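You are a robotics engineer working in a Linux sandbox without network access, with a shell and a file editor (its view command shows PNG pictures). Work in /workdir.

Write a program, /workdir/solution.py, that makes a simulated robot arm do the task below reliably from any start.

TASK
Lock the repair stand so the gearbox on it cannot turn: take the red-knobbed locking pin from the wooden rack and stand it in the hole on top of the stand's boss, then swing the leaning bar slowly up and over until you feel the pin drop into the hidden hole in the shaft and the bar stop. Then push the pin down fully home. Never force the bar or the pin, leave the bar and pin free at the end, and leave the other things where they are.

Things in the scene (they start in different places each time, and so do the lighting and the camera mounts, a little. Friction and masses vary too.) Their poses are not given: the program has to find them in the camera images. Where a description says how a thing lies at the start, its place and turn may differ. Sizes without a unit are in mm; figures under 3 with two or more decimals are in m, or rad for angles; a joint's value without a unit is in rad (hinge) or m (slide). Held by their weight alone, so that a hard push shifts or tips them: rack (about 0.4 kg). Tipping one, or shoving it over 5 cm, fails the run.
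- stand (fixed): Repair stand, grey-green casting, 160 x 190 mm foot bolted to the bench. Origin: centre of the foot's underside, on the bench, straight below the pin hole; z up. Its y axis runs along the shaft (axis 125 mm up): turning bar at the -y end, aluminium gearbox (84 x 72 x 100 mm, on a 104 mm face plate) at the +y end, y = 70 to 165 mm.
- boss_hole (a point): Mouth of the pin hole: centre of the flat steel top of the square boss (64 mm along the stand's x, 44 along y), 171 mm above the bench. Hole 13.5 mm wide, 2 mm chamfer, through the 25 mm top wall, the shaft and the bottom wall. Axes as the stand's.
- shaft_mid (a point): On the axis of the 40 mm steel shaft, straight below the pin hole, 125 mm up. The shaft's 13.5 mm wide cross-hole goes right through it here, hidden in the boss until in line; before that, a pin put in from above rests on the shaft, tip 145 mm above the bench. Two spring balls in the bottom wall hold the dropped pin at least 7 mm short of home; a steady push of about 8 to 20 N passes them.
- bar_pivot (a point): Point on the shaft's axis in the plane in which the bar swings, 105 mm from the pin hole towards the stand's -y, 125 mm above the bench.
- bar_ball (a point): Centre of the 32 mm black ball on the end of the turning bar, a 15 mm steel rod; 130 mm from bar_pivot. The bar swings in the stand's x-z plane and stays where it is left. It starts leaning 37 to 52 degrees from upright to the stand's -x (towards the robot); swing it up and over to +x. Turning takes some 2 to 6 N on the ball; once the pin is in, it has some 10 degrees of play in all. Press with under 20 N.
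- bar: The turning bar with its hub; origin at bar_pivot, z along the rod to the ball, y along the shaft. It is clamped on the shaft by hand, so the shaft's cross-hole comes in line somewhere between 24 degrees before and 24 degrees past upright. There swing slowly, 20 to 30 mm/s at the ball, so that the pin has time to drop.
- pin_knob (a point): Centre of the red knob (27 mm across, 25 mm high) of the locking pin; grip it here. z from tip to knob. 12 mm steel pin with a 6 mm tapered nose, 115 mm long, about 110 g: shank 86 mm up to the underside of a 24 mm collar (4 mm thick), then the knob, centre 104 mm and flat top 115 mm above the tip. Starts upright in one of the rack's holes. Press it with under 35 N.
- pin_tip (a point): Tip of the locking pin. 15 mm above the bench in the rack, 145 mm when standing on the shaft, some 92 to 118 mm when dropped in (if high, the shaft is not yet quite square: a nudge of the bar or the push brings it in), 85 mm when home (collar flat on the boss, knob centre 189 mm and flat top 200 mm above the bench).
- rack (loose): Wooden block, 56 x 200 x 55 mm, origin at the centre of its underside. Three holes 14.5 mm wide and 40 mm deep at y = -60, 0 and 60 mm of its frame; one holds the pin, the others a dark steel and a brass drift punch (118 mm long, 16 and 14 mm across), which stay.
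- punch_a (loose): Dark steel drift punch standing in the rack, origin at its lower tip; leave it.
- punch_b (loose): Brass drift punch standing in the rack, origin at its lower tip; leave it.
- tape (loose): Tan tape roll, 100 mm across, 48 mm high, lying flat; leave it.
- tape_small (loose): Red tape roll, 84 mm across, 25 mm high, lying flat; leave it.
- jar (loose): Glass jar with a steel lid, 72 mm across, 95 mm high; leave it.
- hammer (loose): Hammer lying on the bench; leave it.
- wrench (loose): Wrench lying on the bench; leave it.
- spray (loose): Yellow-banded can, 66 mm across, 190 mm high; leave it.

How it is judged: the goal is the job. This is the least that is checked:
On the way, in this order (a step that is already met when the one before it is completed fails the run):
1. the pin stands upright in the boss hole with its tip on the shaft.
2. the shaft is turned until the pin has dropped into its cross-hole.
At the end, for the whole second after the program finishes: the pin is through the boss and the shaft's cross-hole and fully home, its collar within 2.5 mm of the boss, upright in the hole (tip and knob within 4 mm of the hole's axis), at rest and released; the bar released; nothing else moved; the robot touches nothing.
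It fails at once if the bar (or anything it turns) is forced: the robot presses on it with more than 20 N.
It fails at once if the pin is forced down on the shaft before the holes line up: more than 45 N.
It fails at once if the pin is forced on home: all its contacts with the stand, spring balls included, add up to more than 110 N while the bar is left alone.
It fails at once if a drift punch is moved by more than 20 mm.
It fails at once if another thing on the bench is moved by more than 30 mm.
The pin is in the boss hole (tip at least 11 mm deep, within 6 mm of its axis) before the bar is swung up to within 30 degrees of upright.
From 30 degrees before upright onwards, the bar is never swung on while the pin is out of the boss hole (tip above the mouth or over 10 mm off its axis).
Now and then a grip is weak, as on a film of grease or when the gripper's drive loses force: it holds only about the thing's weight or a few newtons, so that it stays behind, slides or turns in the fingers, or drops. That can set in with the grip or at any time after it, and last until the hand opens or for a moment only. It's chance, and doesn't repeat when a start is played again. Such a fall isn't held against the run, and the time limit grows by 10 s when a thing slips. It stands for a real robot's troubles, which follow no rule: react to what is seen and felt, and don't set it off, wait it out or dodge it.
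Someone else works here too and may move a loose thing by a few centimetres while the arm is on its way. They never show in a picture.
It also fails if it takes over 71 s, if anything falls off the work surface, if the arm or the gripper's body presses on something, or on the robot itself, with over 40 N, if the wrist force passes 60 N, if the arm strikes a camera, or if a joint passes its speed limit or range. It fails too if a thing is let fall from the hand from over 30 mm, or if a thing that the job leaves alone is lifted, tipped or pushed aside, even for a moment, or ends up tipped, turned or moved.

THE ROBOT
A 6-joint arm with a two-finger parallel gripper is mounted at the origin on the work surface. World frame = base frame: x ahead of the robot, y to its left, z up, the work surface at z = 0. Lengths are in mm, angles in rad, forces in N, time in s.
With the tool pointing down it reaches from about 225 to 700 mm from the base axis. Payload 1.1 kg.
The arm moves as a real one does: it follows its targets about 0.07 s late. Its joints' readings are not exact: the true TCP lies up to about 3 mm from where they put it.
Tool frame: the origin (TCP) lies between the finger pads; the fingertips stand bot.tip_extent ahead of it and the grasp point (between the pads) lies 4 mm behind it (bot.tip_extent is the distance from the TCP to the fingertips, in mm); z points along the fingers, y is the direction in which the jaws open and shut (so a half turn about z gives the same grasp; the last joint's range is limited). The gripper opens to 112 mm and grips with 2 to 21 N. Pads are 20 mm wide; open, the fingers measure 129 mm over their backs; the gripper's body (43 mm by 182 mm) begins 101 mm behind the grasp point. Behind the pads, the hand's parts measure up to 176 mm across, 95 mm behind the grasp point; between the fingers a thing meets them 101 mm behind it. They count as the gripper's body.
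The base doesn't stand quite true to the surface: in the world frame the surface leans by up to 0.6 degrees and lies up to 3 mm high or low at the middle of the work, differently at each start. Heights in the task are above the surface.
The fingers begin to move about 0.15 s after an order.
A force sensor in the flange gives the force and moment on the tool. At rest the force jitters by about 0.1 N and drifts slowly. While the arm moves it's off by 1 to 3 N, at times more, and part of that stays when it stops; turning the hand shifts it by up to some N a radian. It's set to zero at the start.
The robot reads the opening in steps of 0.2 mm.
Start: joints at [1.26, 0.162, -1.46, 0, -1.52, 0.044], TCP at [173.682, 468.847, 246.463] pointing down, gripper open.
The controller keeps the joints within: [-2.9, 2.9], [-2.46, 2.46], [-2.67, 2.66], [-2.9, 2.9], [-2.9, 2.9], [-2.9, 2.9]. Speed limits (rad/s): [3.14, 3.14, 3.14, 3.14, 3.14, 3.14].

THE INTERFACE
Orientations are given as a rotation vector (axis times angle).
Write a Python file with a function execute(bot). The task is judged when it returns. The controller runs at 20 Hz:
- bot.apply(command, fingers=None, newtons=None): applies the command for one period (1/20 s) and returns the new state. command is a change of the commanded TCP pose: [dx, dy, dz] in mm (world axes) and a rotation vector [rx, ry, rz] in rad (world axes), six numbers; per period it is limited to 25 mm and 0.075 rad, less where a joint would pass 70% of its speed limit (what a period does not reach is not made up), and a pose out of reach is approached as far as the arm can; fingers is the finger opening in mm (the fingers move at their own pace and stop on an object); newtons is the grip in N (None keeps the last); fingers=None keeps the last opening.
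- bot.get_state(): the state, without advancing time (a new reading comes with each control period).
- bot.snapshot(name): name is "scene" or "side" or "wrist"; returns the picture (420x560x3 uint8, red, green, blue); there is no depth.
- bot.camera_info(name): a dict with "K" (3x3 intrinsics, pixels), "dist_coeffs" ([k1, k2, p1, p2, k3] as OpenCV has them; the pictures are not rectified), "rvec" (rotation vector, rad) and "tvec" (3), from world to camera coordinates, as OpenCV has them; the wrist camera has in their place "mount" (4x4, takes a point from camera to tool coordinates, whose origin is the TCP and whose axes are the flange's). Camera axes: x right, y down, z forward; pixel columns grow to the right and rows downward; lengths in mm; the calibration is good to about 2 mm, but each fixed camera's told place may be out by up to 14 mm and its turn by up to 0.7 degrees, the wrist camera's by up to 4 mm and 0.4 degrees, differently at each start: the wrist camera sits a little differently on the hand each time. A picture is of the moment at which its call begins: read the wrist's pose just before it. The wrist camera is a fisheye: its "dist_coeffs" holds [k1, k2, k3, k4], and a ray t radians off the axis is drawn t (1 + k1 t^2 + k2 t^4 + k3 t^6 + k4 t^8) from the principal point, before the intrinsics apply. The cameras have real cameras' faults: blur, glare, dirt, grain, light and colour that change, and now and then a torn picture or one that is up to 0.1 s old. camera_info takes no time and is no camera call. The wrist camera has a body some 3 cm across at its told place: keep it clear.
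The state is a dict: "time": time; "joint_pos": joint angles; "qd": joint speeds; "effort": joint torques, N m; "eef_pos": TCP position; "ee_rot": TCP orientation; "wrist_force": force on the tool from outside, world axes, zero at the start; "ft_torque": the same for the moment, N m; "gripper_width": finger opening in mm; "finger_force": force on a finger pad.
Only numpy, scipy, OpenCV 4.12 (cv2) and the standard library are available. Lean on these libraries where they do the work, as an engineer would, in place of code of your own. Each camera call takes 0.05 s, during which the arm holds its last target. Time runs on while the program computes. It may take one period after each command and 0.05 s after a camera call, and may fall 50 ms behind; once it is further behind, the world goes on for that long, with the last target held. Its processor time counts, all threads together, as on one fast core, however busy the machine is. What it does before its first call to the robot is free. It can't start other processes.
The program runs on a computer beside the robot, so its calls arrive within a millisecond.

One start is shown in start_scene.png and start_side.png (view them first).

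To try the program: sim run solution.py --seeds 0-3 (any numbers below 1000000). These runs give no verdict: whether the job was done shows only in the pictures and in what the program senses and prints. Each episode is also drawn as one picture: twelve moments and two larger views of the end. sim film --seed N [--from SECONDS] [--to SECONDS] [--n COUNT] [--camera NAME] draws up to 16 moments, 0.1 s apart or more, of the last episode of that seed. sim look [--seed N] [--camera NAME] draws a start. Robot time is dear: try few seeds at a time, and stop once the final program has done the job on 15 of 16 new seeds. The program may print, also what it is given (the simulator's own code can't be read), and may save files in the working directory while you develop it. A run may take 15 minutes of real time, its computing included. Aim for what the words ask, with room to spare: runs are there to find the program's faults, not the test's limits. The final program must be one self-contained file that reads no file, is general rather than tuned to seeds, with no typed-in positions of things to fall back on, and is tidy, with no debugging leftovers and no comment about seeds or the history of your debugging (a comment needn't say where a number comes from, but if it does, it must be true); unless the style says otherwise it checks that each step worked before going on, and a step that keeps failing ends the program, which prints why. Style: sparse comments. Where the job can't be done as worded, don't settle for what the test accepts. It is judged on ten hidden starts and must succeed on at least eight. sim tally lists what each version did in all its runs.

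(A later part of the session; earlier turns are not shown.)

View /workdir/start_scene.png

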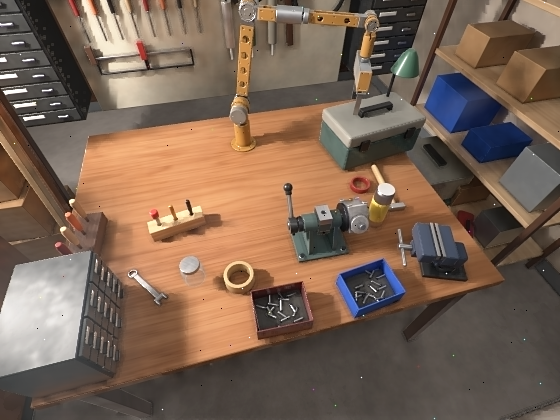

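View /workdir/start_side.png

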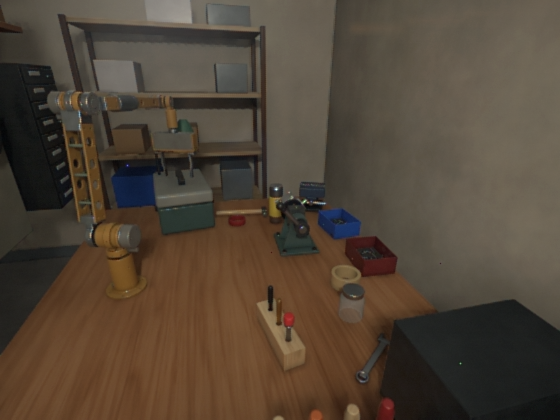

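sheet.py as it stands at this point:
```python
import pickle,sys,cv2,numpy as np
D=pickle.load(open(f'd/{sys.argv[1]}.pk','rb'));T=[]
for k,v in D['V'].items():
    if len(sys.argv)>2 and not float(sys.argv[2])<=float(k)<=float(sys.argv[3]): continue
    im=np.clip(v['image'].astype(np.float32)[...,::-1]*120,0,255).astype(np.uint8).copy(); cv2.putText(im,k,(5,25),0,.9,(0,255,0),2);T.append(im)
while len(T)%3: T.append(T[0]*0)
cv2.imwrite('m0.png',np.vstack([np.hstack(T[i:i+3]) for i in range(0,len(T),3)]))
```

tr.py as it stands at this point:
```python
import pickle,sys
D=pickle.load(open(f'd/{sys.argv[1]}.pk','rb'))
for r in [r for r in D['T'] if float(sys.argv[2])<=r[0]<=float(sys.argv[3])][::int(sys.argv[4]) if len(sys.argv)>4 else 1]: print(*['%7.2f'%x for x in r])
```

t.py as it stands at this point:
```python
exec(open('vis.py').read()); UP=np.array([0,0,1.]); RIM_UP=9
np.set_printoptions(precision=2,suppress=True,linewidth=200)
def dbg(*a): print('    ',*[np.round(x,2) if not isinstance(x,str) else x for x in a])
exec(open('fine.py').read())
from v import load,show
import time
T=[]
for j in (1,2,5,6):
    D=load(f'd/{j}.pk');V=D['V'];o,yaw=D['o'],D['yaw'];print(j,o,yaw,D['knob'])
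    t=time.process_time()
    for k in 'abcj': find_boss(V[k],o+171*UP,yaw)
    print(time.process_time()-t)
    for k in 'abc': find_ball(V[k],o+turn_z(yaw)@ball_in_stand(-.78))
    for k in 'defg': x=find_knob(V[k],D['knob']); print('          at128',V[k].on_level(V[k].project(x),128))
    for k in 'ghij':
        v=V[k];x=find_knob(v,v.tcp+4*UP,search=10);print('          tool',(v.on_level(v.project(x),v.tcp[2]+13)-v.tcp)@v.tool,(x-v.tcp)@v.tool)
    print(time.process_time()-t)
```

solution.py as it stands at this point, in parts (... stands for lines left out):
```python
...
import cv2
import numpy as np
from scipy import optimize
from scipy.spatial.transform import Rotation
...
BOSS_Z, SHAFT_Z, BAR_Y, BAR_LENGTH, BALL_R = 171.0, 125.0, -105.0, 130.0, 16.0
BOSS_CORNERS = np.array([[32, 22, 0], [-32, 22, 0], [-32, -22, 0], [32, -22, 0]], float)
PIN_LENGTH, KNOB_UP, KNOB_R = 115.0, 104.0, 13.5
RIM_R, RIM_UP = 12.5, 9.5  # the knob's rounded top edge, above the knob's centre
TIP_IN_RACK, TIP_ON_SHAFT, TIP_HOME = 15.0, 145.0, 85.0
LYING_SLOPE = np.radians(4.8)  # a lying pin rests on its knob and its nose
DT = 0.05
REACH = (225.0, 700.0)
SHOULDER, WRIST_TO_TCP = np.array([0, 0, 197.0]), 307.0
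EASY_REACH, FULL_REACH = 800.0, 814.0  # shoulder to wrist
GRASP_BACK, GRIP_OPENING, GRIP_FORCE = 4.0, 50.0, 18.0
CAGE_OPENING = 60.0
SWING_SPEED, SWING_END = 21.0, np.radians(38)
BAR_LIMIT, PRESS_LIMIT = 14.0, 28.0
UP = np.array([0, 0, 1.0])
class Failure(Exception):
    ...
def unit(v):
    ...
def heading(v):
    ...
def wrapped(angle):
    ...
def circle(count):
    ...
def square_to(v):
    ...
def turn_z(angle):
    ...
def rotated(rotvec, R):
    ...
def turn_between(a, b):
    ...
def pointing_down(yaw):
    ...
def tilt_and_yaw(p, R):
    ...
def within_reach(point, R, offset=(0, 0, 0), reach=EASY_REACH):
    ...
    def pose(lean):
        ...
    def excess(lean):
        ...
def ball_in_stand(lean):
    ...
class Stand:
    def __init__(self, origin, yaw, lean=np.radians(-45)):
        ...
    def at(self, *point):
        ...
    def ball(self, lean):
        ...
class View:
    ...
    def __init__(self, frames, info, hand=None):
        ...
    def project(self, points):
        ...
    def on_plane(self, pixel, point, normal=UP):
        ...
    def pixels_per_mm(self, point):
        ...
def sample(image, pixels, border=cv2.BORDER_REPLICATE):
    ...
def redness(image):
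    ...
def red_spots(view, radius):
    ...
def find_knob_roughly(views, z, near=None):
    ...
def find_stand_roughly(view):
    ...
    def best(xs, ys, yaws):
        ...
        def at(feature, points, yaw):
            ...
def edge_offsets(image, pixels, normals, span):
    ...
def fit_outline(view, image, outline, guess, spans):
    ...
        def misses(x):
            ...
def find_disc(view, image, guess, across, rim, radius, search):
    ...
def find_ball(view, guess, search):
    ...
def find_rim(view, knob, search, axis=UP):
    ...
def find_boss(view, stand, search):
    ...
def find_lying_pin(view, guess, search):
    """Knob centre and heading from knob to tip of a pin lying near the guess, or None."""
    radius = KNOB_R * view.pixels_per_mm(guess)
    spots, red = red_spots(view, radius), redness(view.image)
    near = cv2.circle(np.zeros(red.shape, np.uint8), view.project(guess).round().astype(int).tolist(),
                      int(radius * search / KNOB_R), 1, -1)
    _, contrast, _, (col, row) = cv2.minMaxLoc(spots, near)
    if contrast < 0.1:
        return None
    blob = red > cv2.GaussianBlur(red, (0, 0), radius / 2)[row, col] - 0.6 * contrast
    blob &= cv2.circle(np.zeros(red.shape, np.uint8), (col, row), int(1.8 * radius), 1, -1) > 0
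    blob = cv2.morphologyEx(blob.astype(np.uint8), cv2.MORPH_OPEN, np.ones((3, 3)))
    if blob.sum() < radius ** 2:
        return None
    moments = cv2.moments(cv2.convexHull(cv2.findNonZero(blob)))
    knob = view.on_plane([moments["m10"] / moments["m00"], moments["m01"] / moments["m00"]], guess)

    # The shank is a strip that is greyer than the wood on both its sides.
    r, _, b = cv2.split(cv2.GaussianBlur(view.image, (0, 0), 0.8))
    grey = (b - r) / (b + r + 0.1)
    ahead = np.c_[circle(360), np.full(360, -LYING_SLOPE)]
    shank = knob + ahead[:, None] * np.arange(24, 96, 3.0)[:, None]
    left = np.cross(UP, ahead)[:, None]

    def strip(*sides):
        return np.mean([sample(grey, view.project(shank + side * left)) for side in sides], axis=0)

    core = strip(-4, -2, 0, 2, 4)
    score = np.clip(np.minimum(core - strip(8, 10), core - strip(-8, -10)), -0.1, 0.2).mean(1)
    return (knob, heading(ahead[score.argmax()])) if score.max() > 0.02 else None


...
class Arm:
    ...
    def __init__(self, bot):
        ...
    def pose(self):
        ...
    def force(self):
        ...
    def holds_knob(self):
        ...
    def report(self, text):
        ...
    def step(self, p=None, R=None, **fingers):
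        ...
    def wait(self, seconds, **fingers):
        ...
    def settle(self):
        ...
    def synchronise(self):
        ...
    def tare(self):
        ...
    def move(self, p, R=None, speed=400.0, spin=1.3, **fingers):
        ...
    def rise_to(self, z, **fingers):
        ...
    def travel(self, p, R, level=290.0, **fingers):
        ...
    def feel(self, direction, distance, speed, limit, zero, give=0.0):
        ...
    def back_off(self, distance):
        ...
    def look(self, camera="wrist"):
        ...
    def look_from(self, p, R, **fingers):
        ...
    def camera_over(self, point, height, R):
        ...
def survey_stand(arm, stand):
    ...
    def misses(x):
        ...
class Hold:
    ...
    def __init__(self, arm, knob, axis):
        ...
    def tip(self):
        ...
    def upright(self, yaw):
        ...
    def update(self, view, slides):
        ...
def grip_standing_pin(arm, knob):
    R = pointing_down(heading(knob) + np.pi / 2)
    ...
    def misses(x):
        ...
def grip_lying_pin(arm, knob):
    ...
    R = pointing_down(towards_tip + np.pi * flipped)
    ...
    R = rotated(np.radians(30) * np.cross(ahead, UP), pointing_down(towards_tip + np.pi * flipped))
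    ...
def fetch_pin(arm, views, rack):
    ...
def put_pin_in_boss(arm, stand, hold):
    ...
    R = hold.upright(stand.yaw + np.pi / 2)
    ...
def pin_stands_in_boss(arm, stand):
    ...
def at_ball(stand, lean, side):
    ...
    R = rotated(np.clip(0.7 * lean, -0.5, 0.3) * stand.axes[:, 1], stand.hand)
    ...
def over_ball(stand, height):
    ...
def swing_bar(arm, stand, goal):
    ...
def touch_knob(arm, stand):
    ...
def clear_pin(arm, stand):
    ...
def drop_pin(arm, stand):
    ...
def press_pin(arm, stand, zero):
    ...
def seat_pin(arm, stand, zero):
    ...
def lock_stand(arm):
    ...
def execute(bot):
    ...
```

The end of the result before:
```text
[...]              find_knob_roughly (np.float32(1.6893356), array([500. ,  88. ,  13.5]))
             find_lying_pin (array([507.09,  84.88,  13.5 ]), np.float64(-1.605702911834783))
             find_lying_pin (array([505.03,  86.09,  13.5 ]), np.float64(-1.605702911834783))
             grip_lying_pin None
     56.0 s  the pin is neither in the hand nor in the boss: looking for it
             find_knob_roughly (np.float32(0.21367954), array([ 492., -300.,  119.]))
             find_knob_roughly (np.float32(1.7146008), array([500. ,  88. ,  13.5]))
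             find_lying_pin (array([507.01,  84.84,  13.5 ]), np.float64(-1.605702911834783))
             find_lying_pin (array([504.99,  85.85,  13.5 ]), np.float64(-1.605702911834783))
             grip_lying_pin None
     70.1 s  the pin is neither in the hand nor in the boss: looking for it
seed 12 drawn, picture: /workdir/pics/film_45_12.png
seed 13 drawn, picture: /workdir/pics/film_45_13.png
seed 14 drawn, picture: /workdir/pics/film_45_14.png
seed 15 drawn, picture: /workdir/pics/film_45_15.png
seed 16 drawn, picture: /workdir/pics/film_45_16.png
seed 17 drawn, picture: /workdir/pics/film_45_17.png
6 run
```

```bash
cd /workdir; python3 sheet.py 14 18 41; cp m0.png m1.png;  python3 sheet.py 15 20 45; cp m0.png m2.png; python3 sheet.py 16 19 24.1; python3 tr.py 14 34 39 2; python3 tr.py 15 38.5 40.5 
```

View /workdir/m1.png

View /workdir/m2.png

View /workdir/m0.png

View /workdir/pics/film_45_17.png

```text
  34.03  551.09   27.36  280.03   -0.33    0.28   -8.39    0.62   -0.12   -0.41   26.49   -0.90   -1.64   -1.14
  34.13  551.26   26.26  281.37   -0.60   -0.29   -6.35    0.67    0.08   -0.67   26.49   -0.90   -1.65   -1.15
  34.23  552.00   20.65  282.69   -0.86    3.93   -6.01   -0.36    0.38   -1.82   26.49   -0.90   -1.65   -1.16
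  34.33  552.17   19.38  282.99    0.34    2.91   -2.53   -0.05   -0.08   -1.11   26.49   -0.90   -1.65   -1.16
  34.43  552.17   19.38  282.99    0.53   -0.32   -1.46    0.72   -0.11   -0.85   26.49   -0.90   -1.65   -1.16
  34.53  552.17   19.38  282.99    0.56   -0.62   -0.86   -0.06   -0.40   -1.15   26.49   -0.90   -1.65   -1.16
  34.63  552.17   19.38  282.99    0.51    0.06   -0.49    0.25   -0.24   -1.29   26.49   -0.90   -1.65   -1.16
  34.73  552.17   19.38  282.99    0.53   -0.00   -0.23    0.63   -0.41   -1.12   26.49   -0.90   -1.65   -1.16
  34.83  552.17   19.38  282.99    0.55   -0.49   -0.10    0.43    0.16   -1.52   26.49   -0.90   -1.65   -1.16
  34.93  552.17   19.38  281.99    0.58   -0.69    0.97    0.70   -0.12   -0.89   26.49   -0.90   -1.65   -1.16
  35.03  552.17   19.38  279.99    0.35   -0.34    1.77    0.10    0.22   -1.02   26.49   -0.90   -1.64   -1.16
  35.13  552.17   19.38  277.99    0.21   -0.05    2.29   -0.17   -0.19   -1.07   26.49   -0.90   -1.64   -1.15
  35.23  552.17   19.38  275.99    0.11    0.12    2.86    0.15   -0.27   -0.69   26.49   -0.90   -1.64   -1.15
  35.33  552.17   19.38  273.99    0.17    0.28    2.71    0.37   -0.19   -1.14   26.49   -0.90   -1.64   -1.15
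  35.43  552.17   19.38  271.99    0.25    0.35    2.21    0.25   -0.87   -0.51   26.49   -0.90   -1.63   -1.14
  35.53  552.17   19.38  269.99    0.31    0.39    1.78    0.12   -0.06   -0.19   26.49   -0.90   -1.63   -1.14
  35.63  552.17   19.38  267.99    0.28    0.45    1.36    0.36   -0.56   -0.65   26.49   -0.90   -1.63   -1.14
  35.73  552.17   19.38  265.99    0.28    0.48    1.14    0.05   -0.09   -0.71   26.49   -0.90   -1.63   -1.13
  35.83  552.17   19.38  263.99    0.27    0.49    1.03   -0.24   -0.25   -0.25   26.49   -0.90   -1.62   -1.13
  35.93  552.14   19.36  261.99    0.30    0.52    0.96   -0.17    0.30   -0.78   26.49   -0.90   -1.62   -1.13
  36.03  552.12   19.37  259.99    0.26    0.48    0.95    0.64    0.15   -0.64   26.49   -0.90   -1.62   -1.12
  36.13  552.12   19.37  257.99    0.26    0.43    1.04   -0.01   -0.45   -0.47   26.49   -0.90   -1.62   -1.12
  36.23  552.12   19.37  255.99    0.25    0.34    1.30    0.15   -0.60    0.86   26.49   -0.90   -1.61   -1.12
  36.33  552.12   19.37  253.99    0.38    0.47    3.05   -0.18    0.35    3.62   26.49   -0.90   -1.61   -1.12
  36.58  552.09   20.97  255.88   -0.09    0.87    0.53   -0.17   -0.33    4.80   26.49   -0.90   -1.61   -1.11
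  36.68  552.08   21.53  256.54    0.01    0.33   -0.14   -0.06   -0.58    4.23   26.49   -0.90   -1.61   -1.11
  36.78  552.08   21.53  256.54    0.06    0.12   -0.12    0.23   -0.25    4.90   26.49   -0.90   -1.61   -1.11
  36.88  552.08   21.53  256.54    0.18    0.99   -3.34    0.62    0.04    0.51   34.75   -0.90   -1.61   -1.11
  36.98  552.08   21.53  256.54   -0.15    0.37   -3.42    0.40   -0.00    0.75   47.63   -0.90   -1.61   -1.11
  37.08  552.08   21.53  256.54   -0.38   -0.64   -3.38    0.16   -0.16    0.59   58.08   -0.90   -1.61   -1.11
  37.18  551.67   23.57  261.13   -0.41   -2.45   -7.07    0.68   -0.71   -0.10   59.78   -0.90   -1.62   -1.12
  37.28  550.73   28.25  271.72    0.30   -4.13  -10.91    0.06   -0.96   -0.07   60.02   -0.90   -1.63   -1.13
  37.38  549.69   33.46  283.51    0.91   -3.72  -10.23    0.65   -0.54    0.35   60.02   -0.90   -1.65   -1.14
  37.48  548.96   37.08  291.70    1.05   -1.67   -5.99   -0.55   -0.11    0.95   60.02   -0.90   -1.68   -1.16
  37.58  548.60   37.18  292.99    0.79    3.07   -1.02    0.53   -0.21    1.13   60.02   -0.90   -1.69   -1.16
  37.68  546.71   33.78  293.29    1.20    6.16   -1.47    1.51    0.69    0.37   60.02   -0.88   -1.68   -1.17
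  37.78  543.29   27.61  293.84    2.09    7.69   -1.43    0.67    0.32    0.57   60.02   -0.84   -1.66   -1.20
  37.88  538.68   19.31  294.58    2.42    8.56   -1.74    2.07   -0.60    0.36   60.02   -0.77   -1.64   -1.24
  37.98  533.27    9.55  295.45    2.76    9.13   -1.62    1.32    0.30    1.04   60.02   -0.68   -1.61   -1.31
  38.08  527.40   -1.03  296.39    2.96    9.35   -1.26    1.25    0.02   -0.71   60.02   -0.58   -1.59   -1.38
  38.18  521.44  -11.78  297.34    2.95    9.16   -0.89    1.29   -0.08    1.17   60.02   -0.46   -1.58   -1.47
  38.28  515.75  -22.03  298.25    3.01    8.53   -0.59   -0.68   -0.58    0.46   60.02   -0.34   -1.58   -1.56
  38.38  510.69  -31.14  299.06    2.37    6.15   -0.37   -0.08   -0.05   -0.58   60.02   -0.23   -1.59   -1.65
  38.48  506.64  -38.46  299.71   -0.13    3.66   -0.26    0.32    0.45   -0.84   60.02   -0.13   -1.61   -1.72
  38.58  503.93  -43.33  300.14   -1.03    1.83    1.53    0.52    1.13    0.26   60.02   -0.06   -1.63   -1.77
  38.68  502.95  -45.09  300.30   -2.13   -0.32    2.05    0.64   -0.28    0.46   60.02   -0.01   -1.65   -1.80
  38.78  500.67  -47.78  298.54    1.87    1.55    2.94   -0.10    0.68   -0.29   60.02    0.00   -1.64   -1.81
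  38.88  494.70  -54.80  293.94    6.23    7.29    3.73    1.60    1.77    0.56   60.02    0.01   -1.58   -1.83
  38.98  486.39  -64.58  287.54    7.06    9.04    5.21    1.33    0.12   -0.30   60.02    0.04   -1.50   -1.86
  38.52  577.74   46.12  282.72    0.18   -2.77   -0.40   -0.58    0.09   -1.91   26.49   -0.79   -2.09   -1.03
  38.58  577.74   46.12  282.72    0.15   -3.11   -0.45   -0.66    0.08   -1.55   26.49   -0.79   -2.09   -1.03
  38.62  577.74   46.12  282.72    0.11   -3.23   -0.46   -0.65   -0.05   -1.57   26.49   -0.79   -2.09   -1.03
  38.67  577.74   46.12  282.72    0.06   -3.15   -0.46   -0.88   -0.38   -1.55   26.49   -0.79   -2.09   -1.03
  38.73  577.74   46.12  282.72    0.01   -2.86   -0.43   -0.87   -0.06   -1.90   26.49   -0.79   -2.09   -1.03
  38.77  577.74   46.12  282.72   -0.05   -2.44   -0.41   -0.23   -0.39   -2.00   26.49   -0.79   -2.09   -1.03
  38.83  577.74   46.12  282.72   -0.11   -1.88   -0.39   -0.49   -0.43   -2.05   26.49   -0.79   -2.09   -1.03
  38.88  577.74   46.12  282.72   -0.17   -1.19   -0.38   -0.17   -0.42   -2.28   26.49   -0.79   -2.09   -1.03
  38.92  577.74   46.12  282.72   -0.25   -0.37   -0.36   -0.22   -0.75   -2.38   26.49   -0.79   -2.09   -1.03
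  38.98  577.74   46.12  282.72   -0.33    0.59   -0.36    0.00   -1.47   -1.50   26.49   -0.79   -2.09   -1.03
  39.02  577.74   46.12  282.72   -0.44    1.53   -0.36    0.01   -0.27   -1.74   26.49   -0.79   -2.09   -1.03
  39.08  577.74   46.12  282.72   -0.41    1.51   -0.34   -0.07   -0.90   -1.64   26.49   -0.79   -2.09   -1.03
  39.12  577.74   46.12  282.72   -0.40    1.36   -0.33   -0.26   -0.54   -1.65   26.49   -0.79   -2.09   -1.03
  39.17  577.74   46.12  281.72   -0.39    1.38    0.61   -0.12   -0.34   -1.53   26.49   -0.79   -2.09   -1.03
  39.23  577.74   46.12  280.72   -0.34    1.47    1.12    0.04   -0.22   -1.42   26.49   -0.79   -2.08   -1.03
  39.27  577.74   46.12  279.72   -0.27    1.23    1.31    0.08   -0.59   -1.84   26.49   -0.79   -2.08   -1.03
  39.33  577.74   46.12  278.72   -0.26    1.04    1.46   -0.46   -0.46   -1.97   26.49   -0.79   -2.08   -1.03
  39.38  577.74   46.12  277.72   -0.31    1.09    1.41   -0.92   -0.51   -2.11   26.49   -0.79   -2.08   -1.03
  39.42  577.72   46.13  276.72   -0.34    1.09    1.39   -0.66   -0.30   -1.62   26.49   -0.79   -2.08   -1.02
  39.48  577.72   46.13  275.72   -0.35    0.83    1.42   -0.34   -0.29   -1.13   26.49   -0.78   -2.08   -1.02
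  39.52  577.72   46.13  274.72   -0.35    0.55    1.44   -0.31   -0.50   -1.64   26.49   -0.78   -2.08   -1.02
  39.58  577.72   46.13  273.72   -0.35    0.26    1.49   -0.26   -0.21   -1.65   26.49   -0.78   -2.07   -1.02
  39.62  577.72   46.13  272.72   -0.34   -0.01    1.56   -0.30   -0.24   -2.38   26.49   -0.78   -2.07   -1.02
  39.67  577.72   46.13  271.72   -0.34   -0.25    1.63   -0.78   -0.62   -1.68   26.49   -0.78   -2.07   -1.02
  39.73  577.72   46.13  270.72   -0.34   -0.45    1.71   -0.68   -0.77   -1.25   26.49   -0.78   -2.07   -1.01
  39.77  577.72   46.13  269.72   -0.34   -0.60    1.81   -0.22   -0.17   -1.56   26.49   -0.78   -2.07   -1.01
  39.83  577.72   46.13  268.72   -0.37   -0.76    2.37   -0.54   -0.57   -0.38   26.49   -0.78   -2.07   -1.01
  39.88  577.72   46.13  267.72   -0.20   -0.70    1.96   -0.44   -0.48   -1.00   26.49   -0.78   -2.06   -1.01
  39.92  577.72   46.13  266.72   -0.20   -0.75    2.02   -0.33   -0.28   -1.36   26.49   -0.78   -2.06   -1.00
  39.98  577.72   46.13  265.72   -0.15   -0.78    2.34   -0.10    0.05   -1.11   26.49   -0.78   -2.06   -1.00
  40.02  577.72   46.14  264.72   -0.07   -0.79    2.36    0.46   -0.22   -1.54   26.49   -0.77   -2.06   -1.00
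  40.08  577.72   46.14  263.72    0.01   -0.79    2.37    0.48   -0.65   -1.03   26.49   -0.77   -2.06   -1.00
  40.12  577.72   46.14  262.72   -0.04   -0.93    2.76    1.20   -0.07    1.50   26.49   -0.77   -2.06   -1.00
  40.17  577.87   46.22  261.72   -0.18   -1.09    3.66    0.56    0.11    2.46   26.49   -0.77   -2.06   -1.00
  40.38  577.89   46.17  262.82    0.31   -0.65   -2.07    1.91   -0.47   -1.22   26.49   -0.77   -2.05   -1.00
  40.42  577.95   46.05  265.57    0.21   -0.49   -4.81    1.72   -0.37   -2.16   26.49   -0.77   -2.05   -1.00
  40.48  578.03   45.89  269.14    0.08   -0.52   -7.45    2.08   -0.17   -4.00   26.49   -0.77   -2.05   -1.00
```

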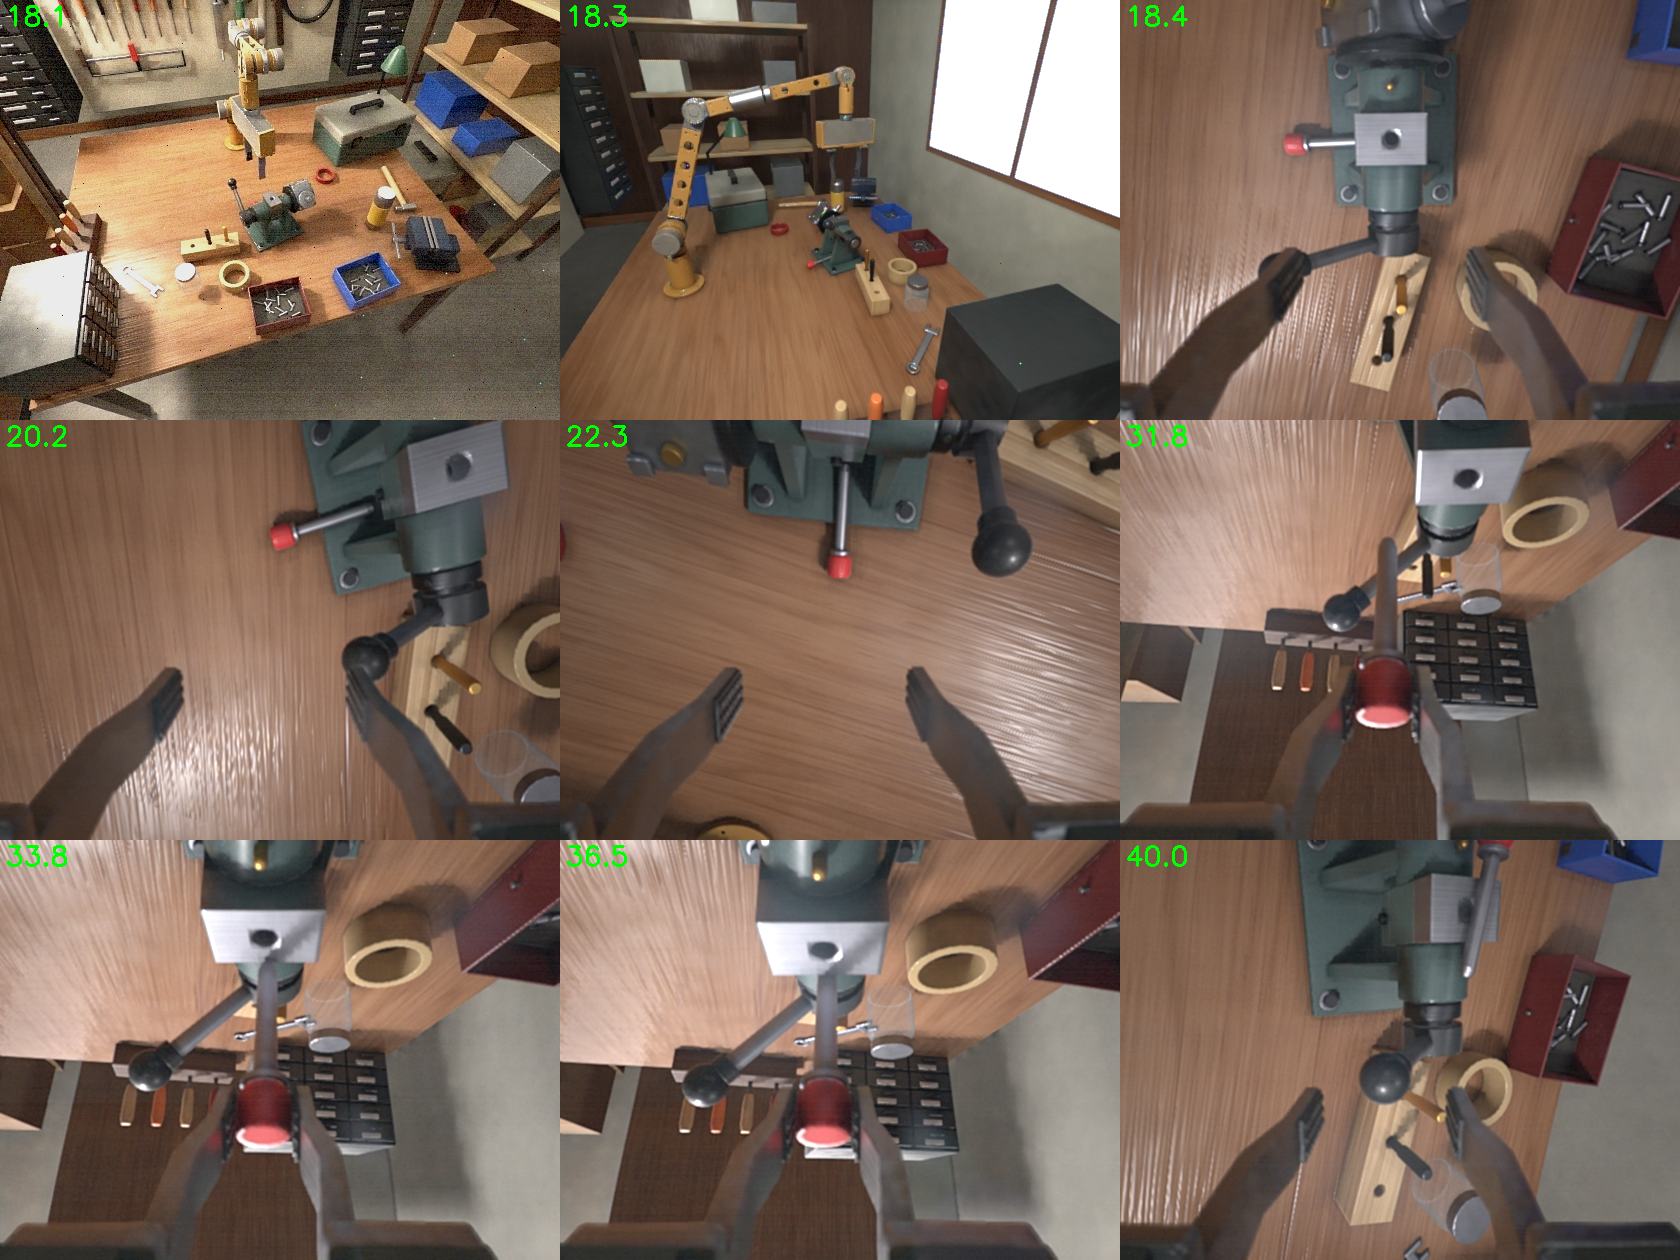

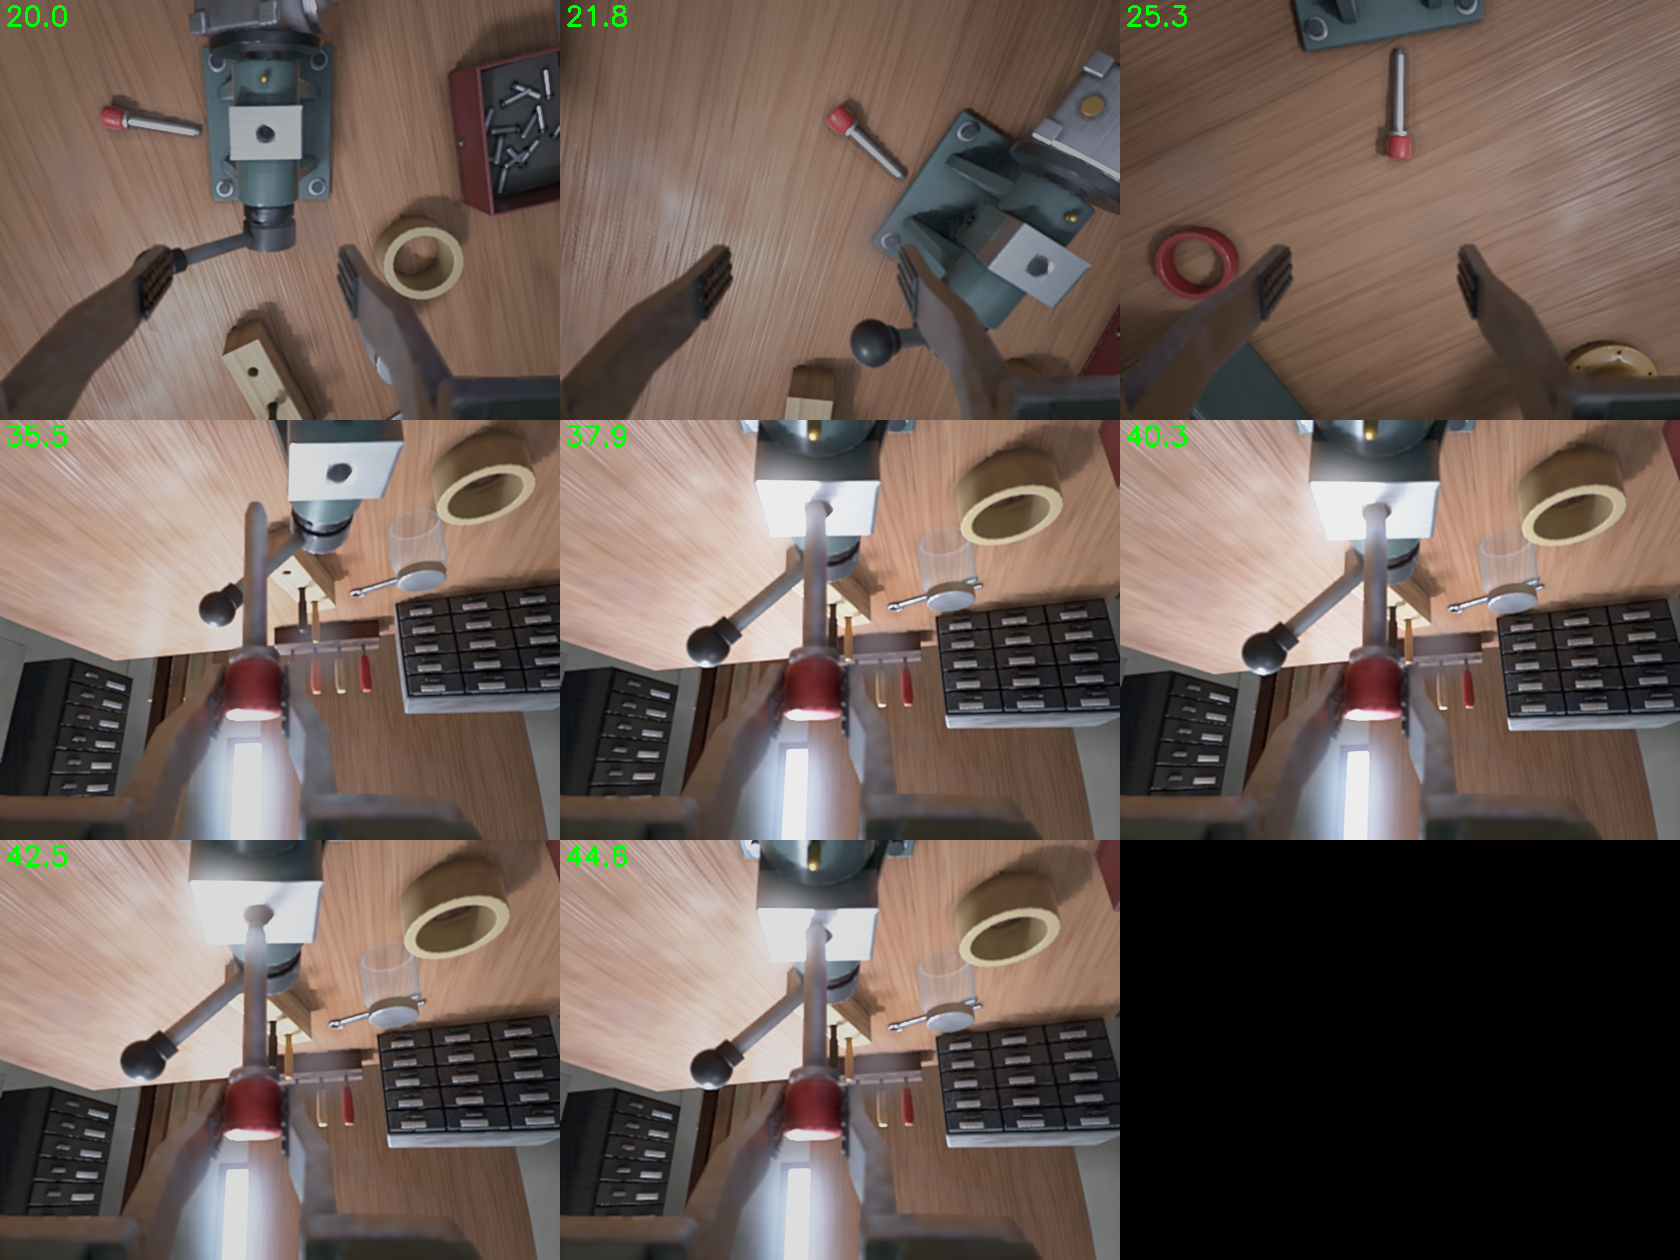

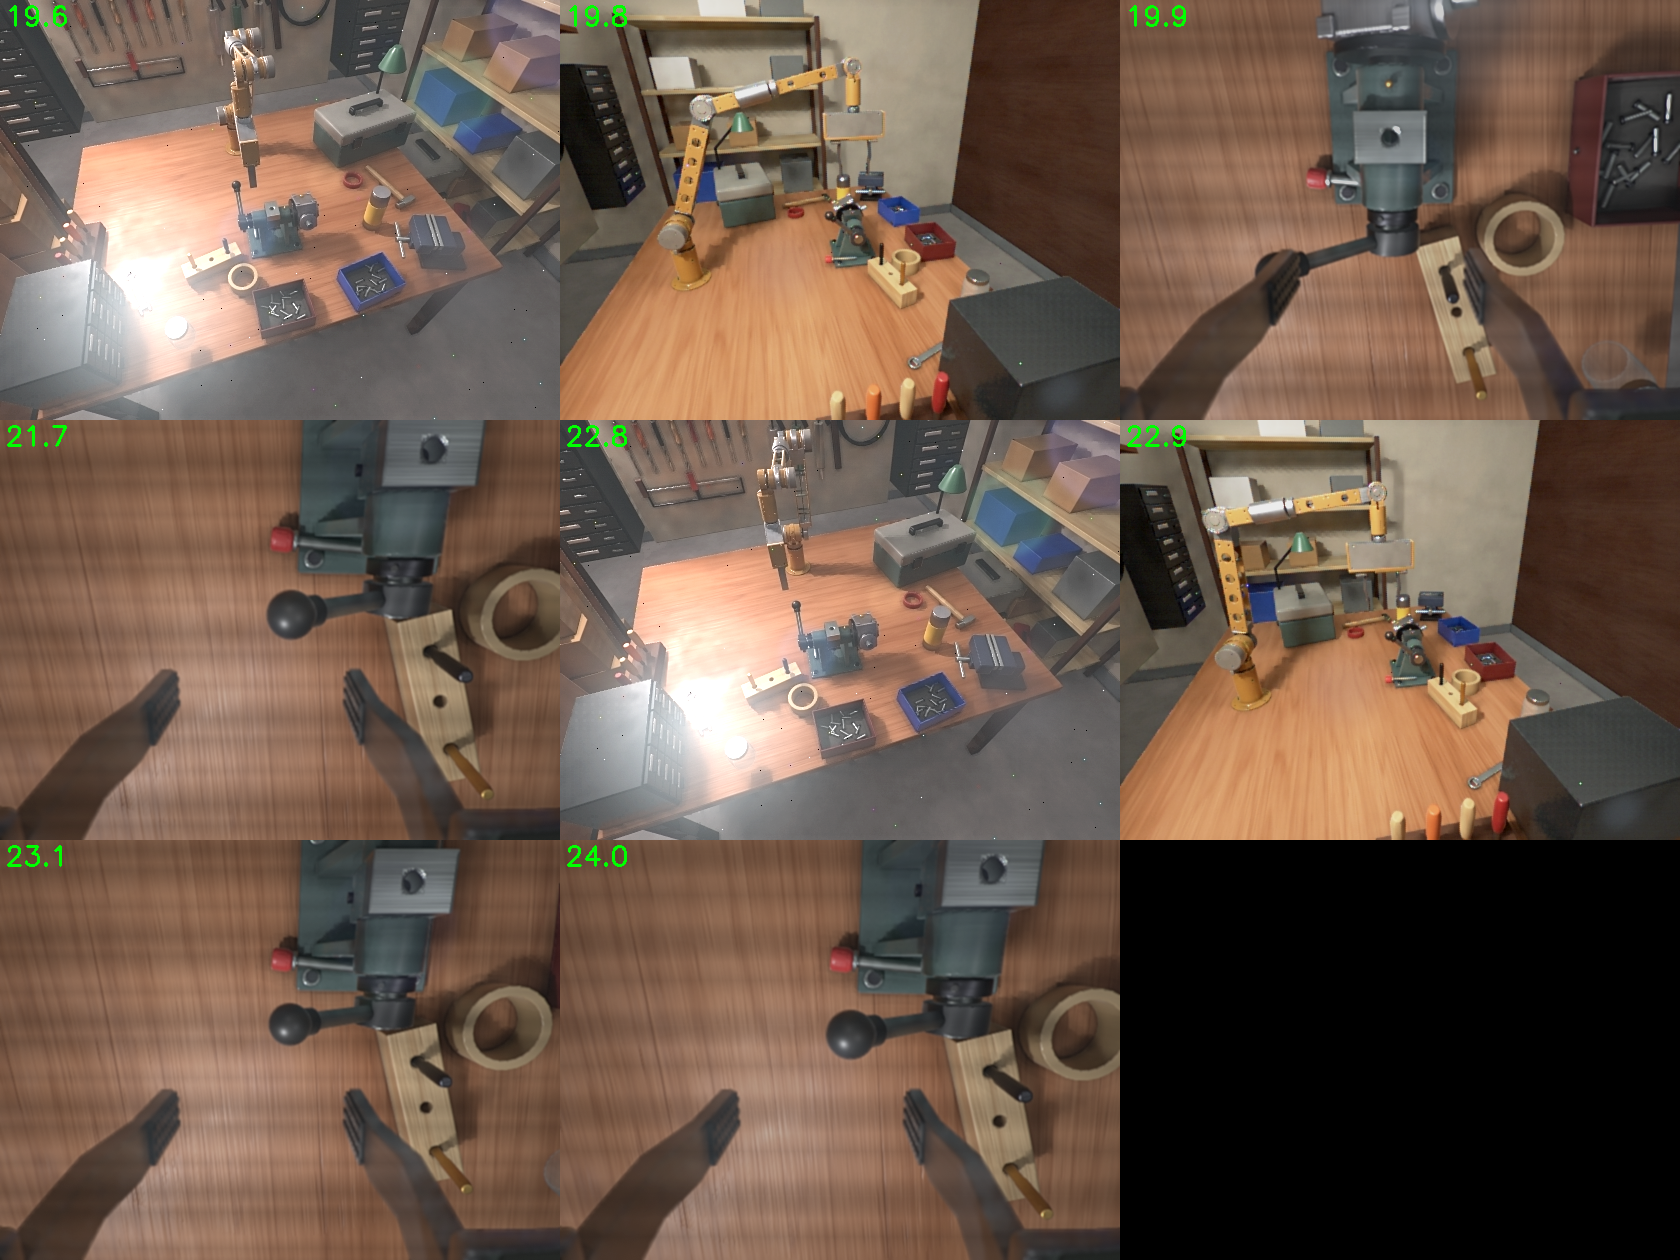

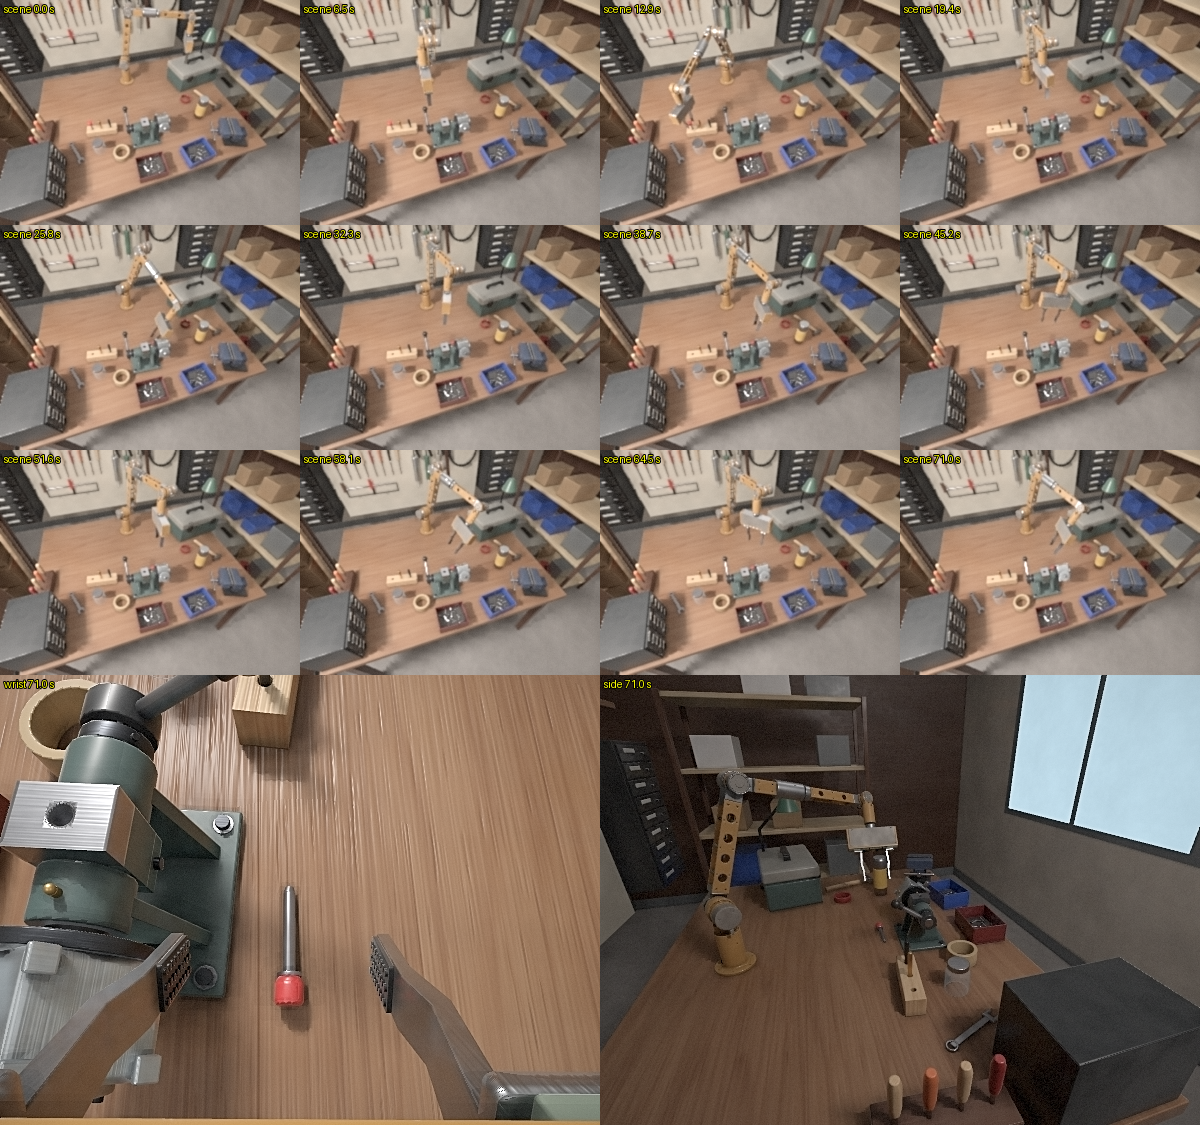

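```bash
cd /workdir; python3 - <<'E'
s=open('solution.py').read()
def rep(a,b):
    global s
    assert s.count(a)==1,(s.count(a),a)
    s=s.replace(a,b)
def between(a,b,new):
    global s
    i=s.index(a);j=s.index(b,i);s=s[:i]+new+s[j:]
between("    # The shank is a strip","# ------",'''    # The shank is a strip that is greyer or brighter than what lies on both its sides.
    r, g, b = cv2.split(cv2.GaussianBlur(view.image, (0, 0), 0.8))
    ahead = np.c_[circle(360), np.full(360, -LYING_SLOPE)]
    shank = knob + ahead[:, None] * np.arange(24, 96, 3.0)[:, None]
    left = np.cross(UP, ahead)[:, None]
    score = 0
    for feature in ((b - r) / (b + r + 0.1), 0.3 * np.log(g + b + 0.1)):
        core, one, other = (np.mean([sample(feature, view.project(shank + side * left)) for side in sides], 0)
                            for sides in ((-4, -2, 0, 2, 4), (8, 10), (-8, -10)))
        score = score + np.clip(core - np.maximum(one, other), -0.05, 0.2).mean(1)
    return (knob, heading(ahead[score.argmax()])) if score.max() > 0.04 else None


def find_pin_axis(views, knob, axis):
    """Axis of a pin held side-on to the camera, from where its shank's two edges end; in tool coordinates."""
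    along, sideways = np.arange(35, 135, 1.0), np.arange(-9, 9.1, 0.5)
    points = knob - along[:, None, None] * axis + sideways[:, None] * [0, 1, 0]
    edges = []
    for view in views:
        pixels = view.project(view.tcp + points @ view.tool.T)
        colours = [sample(channel, pixels) for channel in cv2.split(np.log(view.image + 0.15))]
        slope = np.linalg.norm(np.gradient(cv2.GaussianBlur(np.dstack(colours), (0, 0), 1), axis=1), axis=2)
        edges.append(np.minimum(slope, 0.12))
    edges = np.mean(edges, axis=0)
    sides = []
    for half in (edges[:, sideways < -2], edges[:, sideways > 2]):
        col = half[:40].mean(0).argmax()
        sides.append(half[:, max(col - 2, 0):col + 3].max(1))
    strength = np.sqrt(sides[0] * sides[1])
    end = along[np.cumsum(strength - 0.55 * np.median(strength[:40])).argmax()]
    view = views[0]
    axes = Rotation.from_rotvec(np.radians(np.arange(-30, 30, 0.5))[:, None] * [0, 1, 0]).apply(axis)
    shoulders = view.project(view.tcp + (knob - (KNOB_UP - 3) * axes) @ view.tool.T)
    print(end,np.arange(-30, 30, 0.5)[np.linalg.norm(shoulders - view.project(view.tcp + view.tool @ (knob - end * axis)), axis=1).argmin()])
    return axes[np.linalg.norm(shoulders - view.project(view.tcp + view.tool @ (knob - end * axis)), axis=1).argmin()]


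''')
open('solution.py','w').write(s)
E
cat > t.py <<'E'
from solution import *
import pickle
def load(j):
    D=pickle.load(open(f'd/{j}.pk','rb'));V={}
    for k,d in D['V'].items():
        v=View.__new__(View);v.__dict__=d;v.image=v.image.astype(np.float32);V[k]=v
    return V
T=[]
ax=unit([-.82,0,-.57])
for j,ks,kn in ((10,['33.1','34.3'],[0,0,-1.6]),(14,['31.8'],[-.4,0,-1.8]),(15,['35.5'],[0,0,-1.6]),(12,[list(load(12))[-2]],[-.86,0,-2]),(9,None,[-1.3,0,-2.3])):
    V=load(j)
    if ks is None: print(list(V)); ks=[k for k in V if 30<float(k)<35.6][:2]
    kn=np.array(kn); a=find_pin_axis([V[k] for k in ks],kn,ax); v=V[ks[0]]
    im=cv2.resize(np.clip(v.image[:320,200:320,::-1]*120,0,255).astype(np.uint8),None,fx=3,fy=3,interpolation=cv2.INTER_CUBIC)
    for A,c in ((ax,(0,0,255)),(a,(0,255,0))):
        cv2.circle(im,((v.project(v.tcp+v.tool@(kn-104*A))-[200,0])*3+1).astype(int).tolist(),3,c,-1)
    T.append(im)
cv2.imwrite('m0.png',np.hstack(T))
for j,k,g in ((16,'21.7',[472,-36,13.5]),(14,'22.3',[429,-13,13.5]),(14,'20.2',[429,-13,13.5]),(15,'25.3',[398,114,13.5]),(10,'22.8',[446,86,13.5])): print(j,find_lying_pin(load(j)[k],np.array(g),50))
E
python3 t.py
```

View /workdir/m0.png

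```text
123.0 16.5
85.0 -11.5
104.0 2.0
85.0 -11.5
['0.1', '0.3', '3.7', '5.6', '8.3', '9.8', '11.7', '16.3', '16.4', '16.6', '18.6', '21.4', '31.7', '32.4', '33.2', '36.8', '40.6']
102.0 0.5
16 None
14 (array([429.44084925, -12.66433299,  13.5       ]), np.float64(0.2617993877991494))
14 (array([429.66592862, -12.95942586,  13.5       ]), np.float64(0.2617993877991494))
15 (array([397.10454734, 115.08733218,  13.5       ]), np.float64(-0.4537856055185261))
10 (array([446.4408751 ,  86.09427444,  13.5       ]), np.float64(-0.22689280275926318))
```

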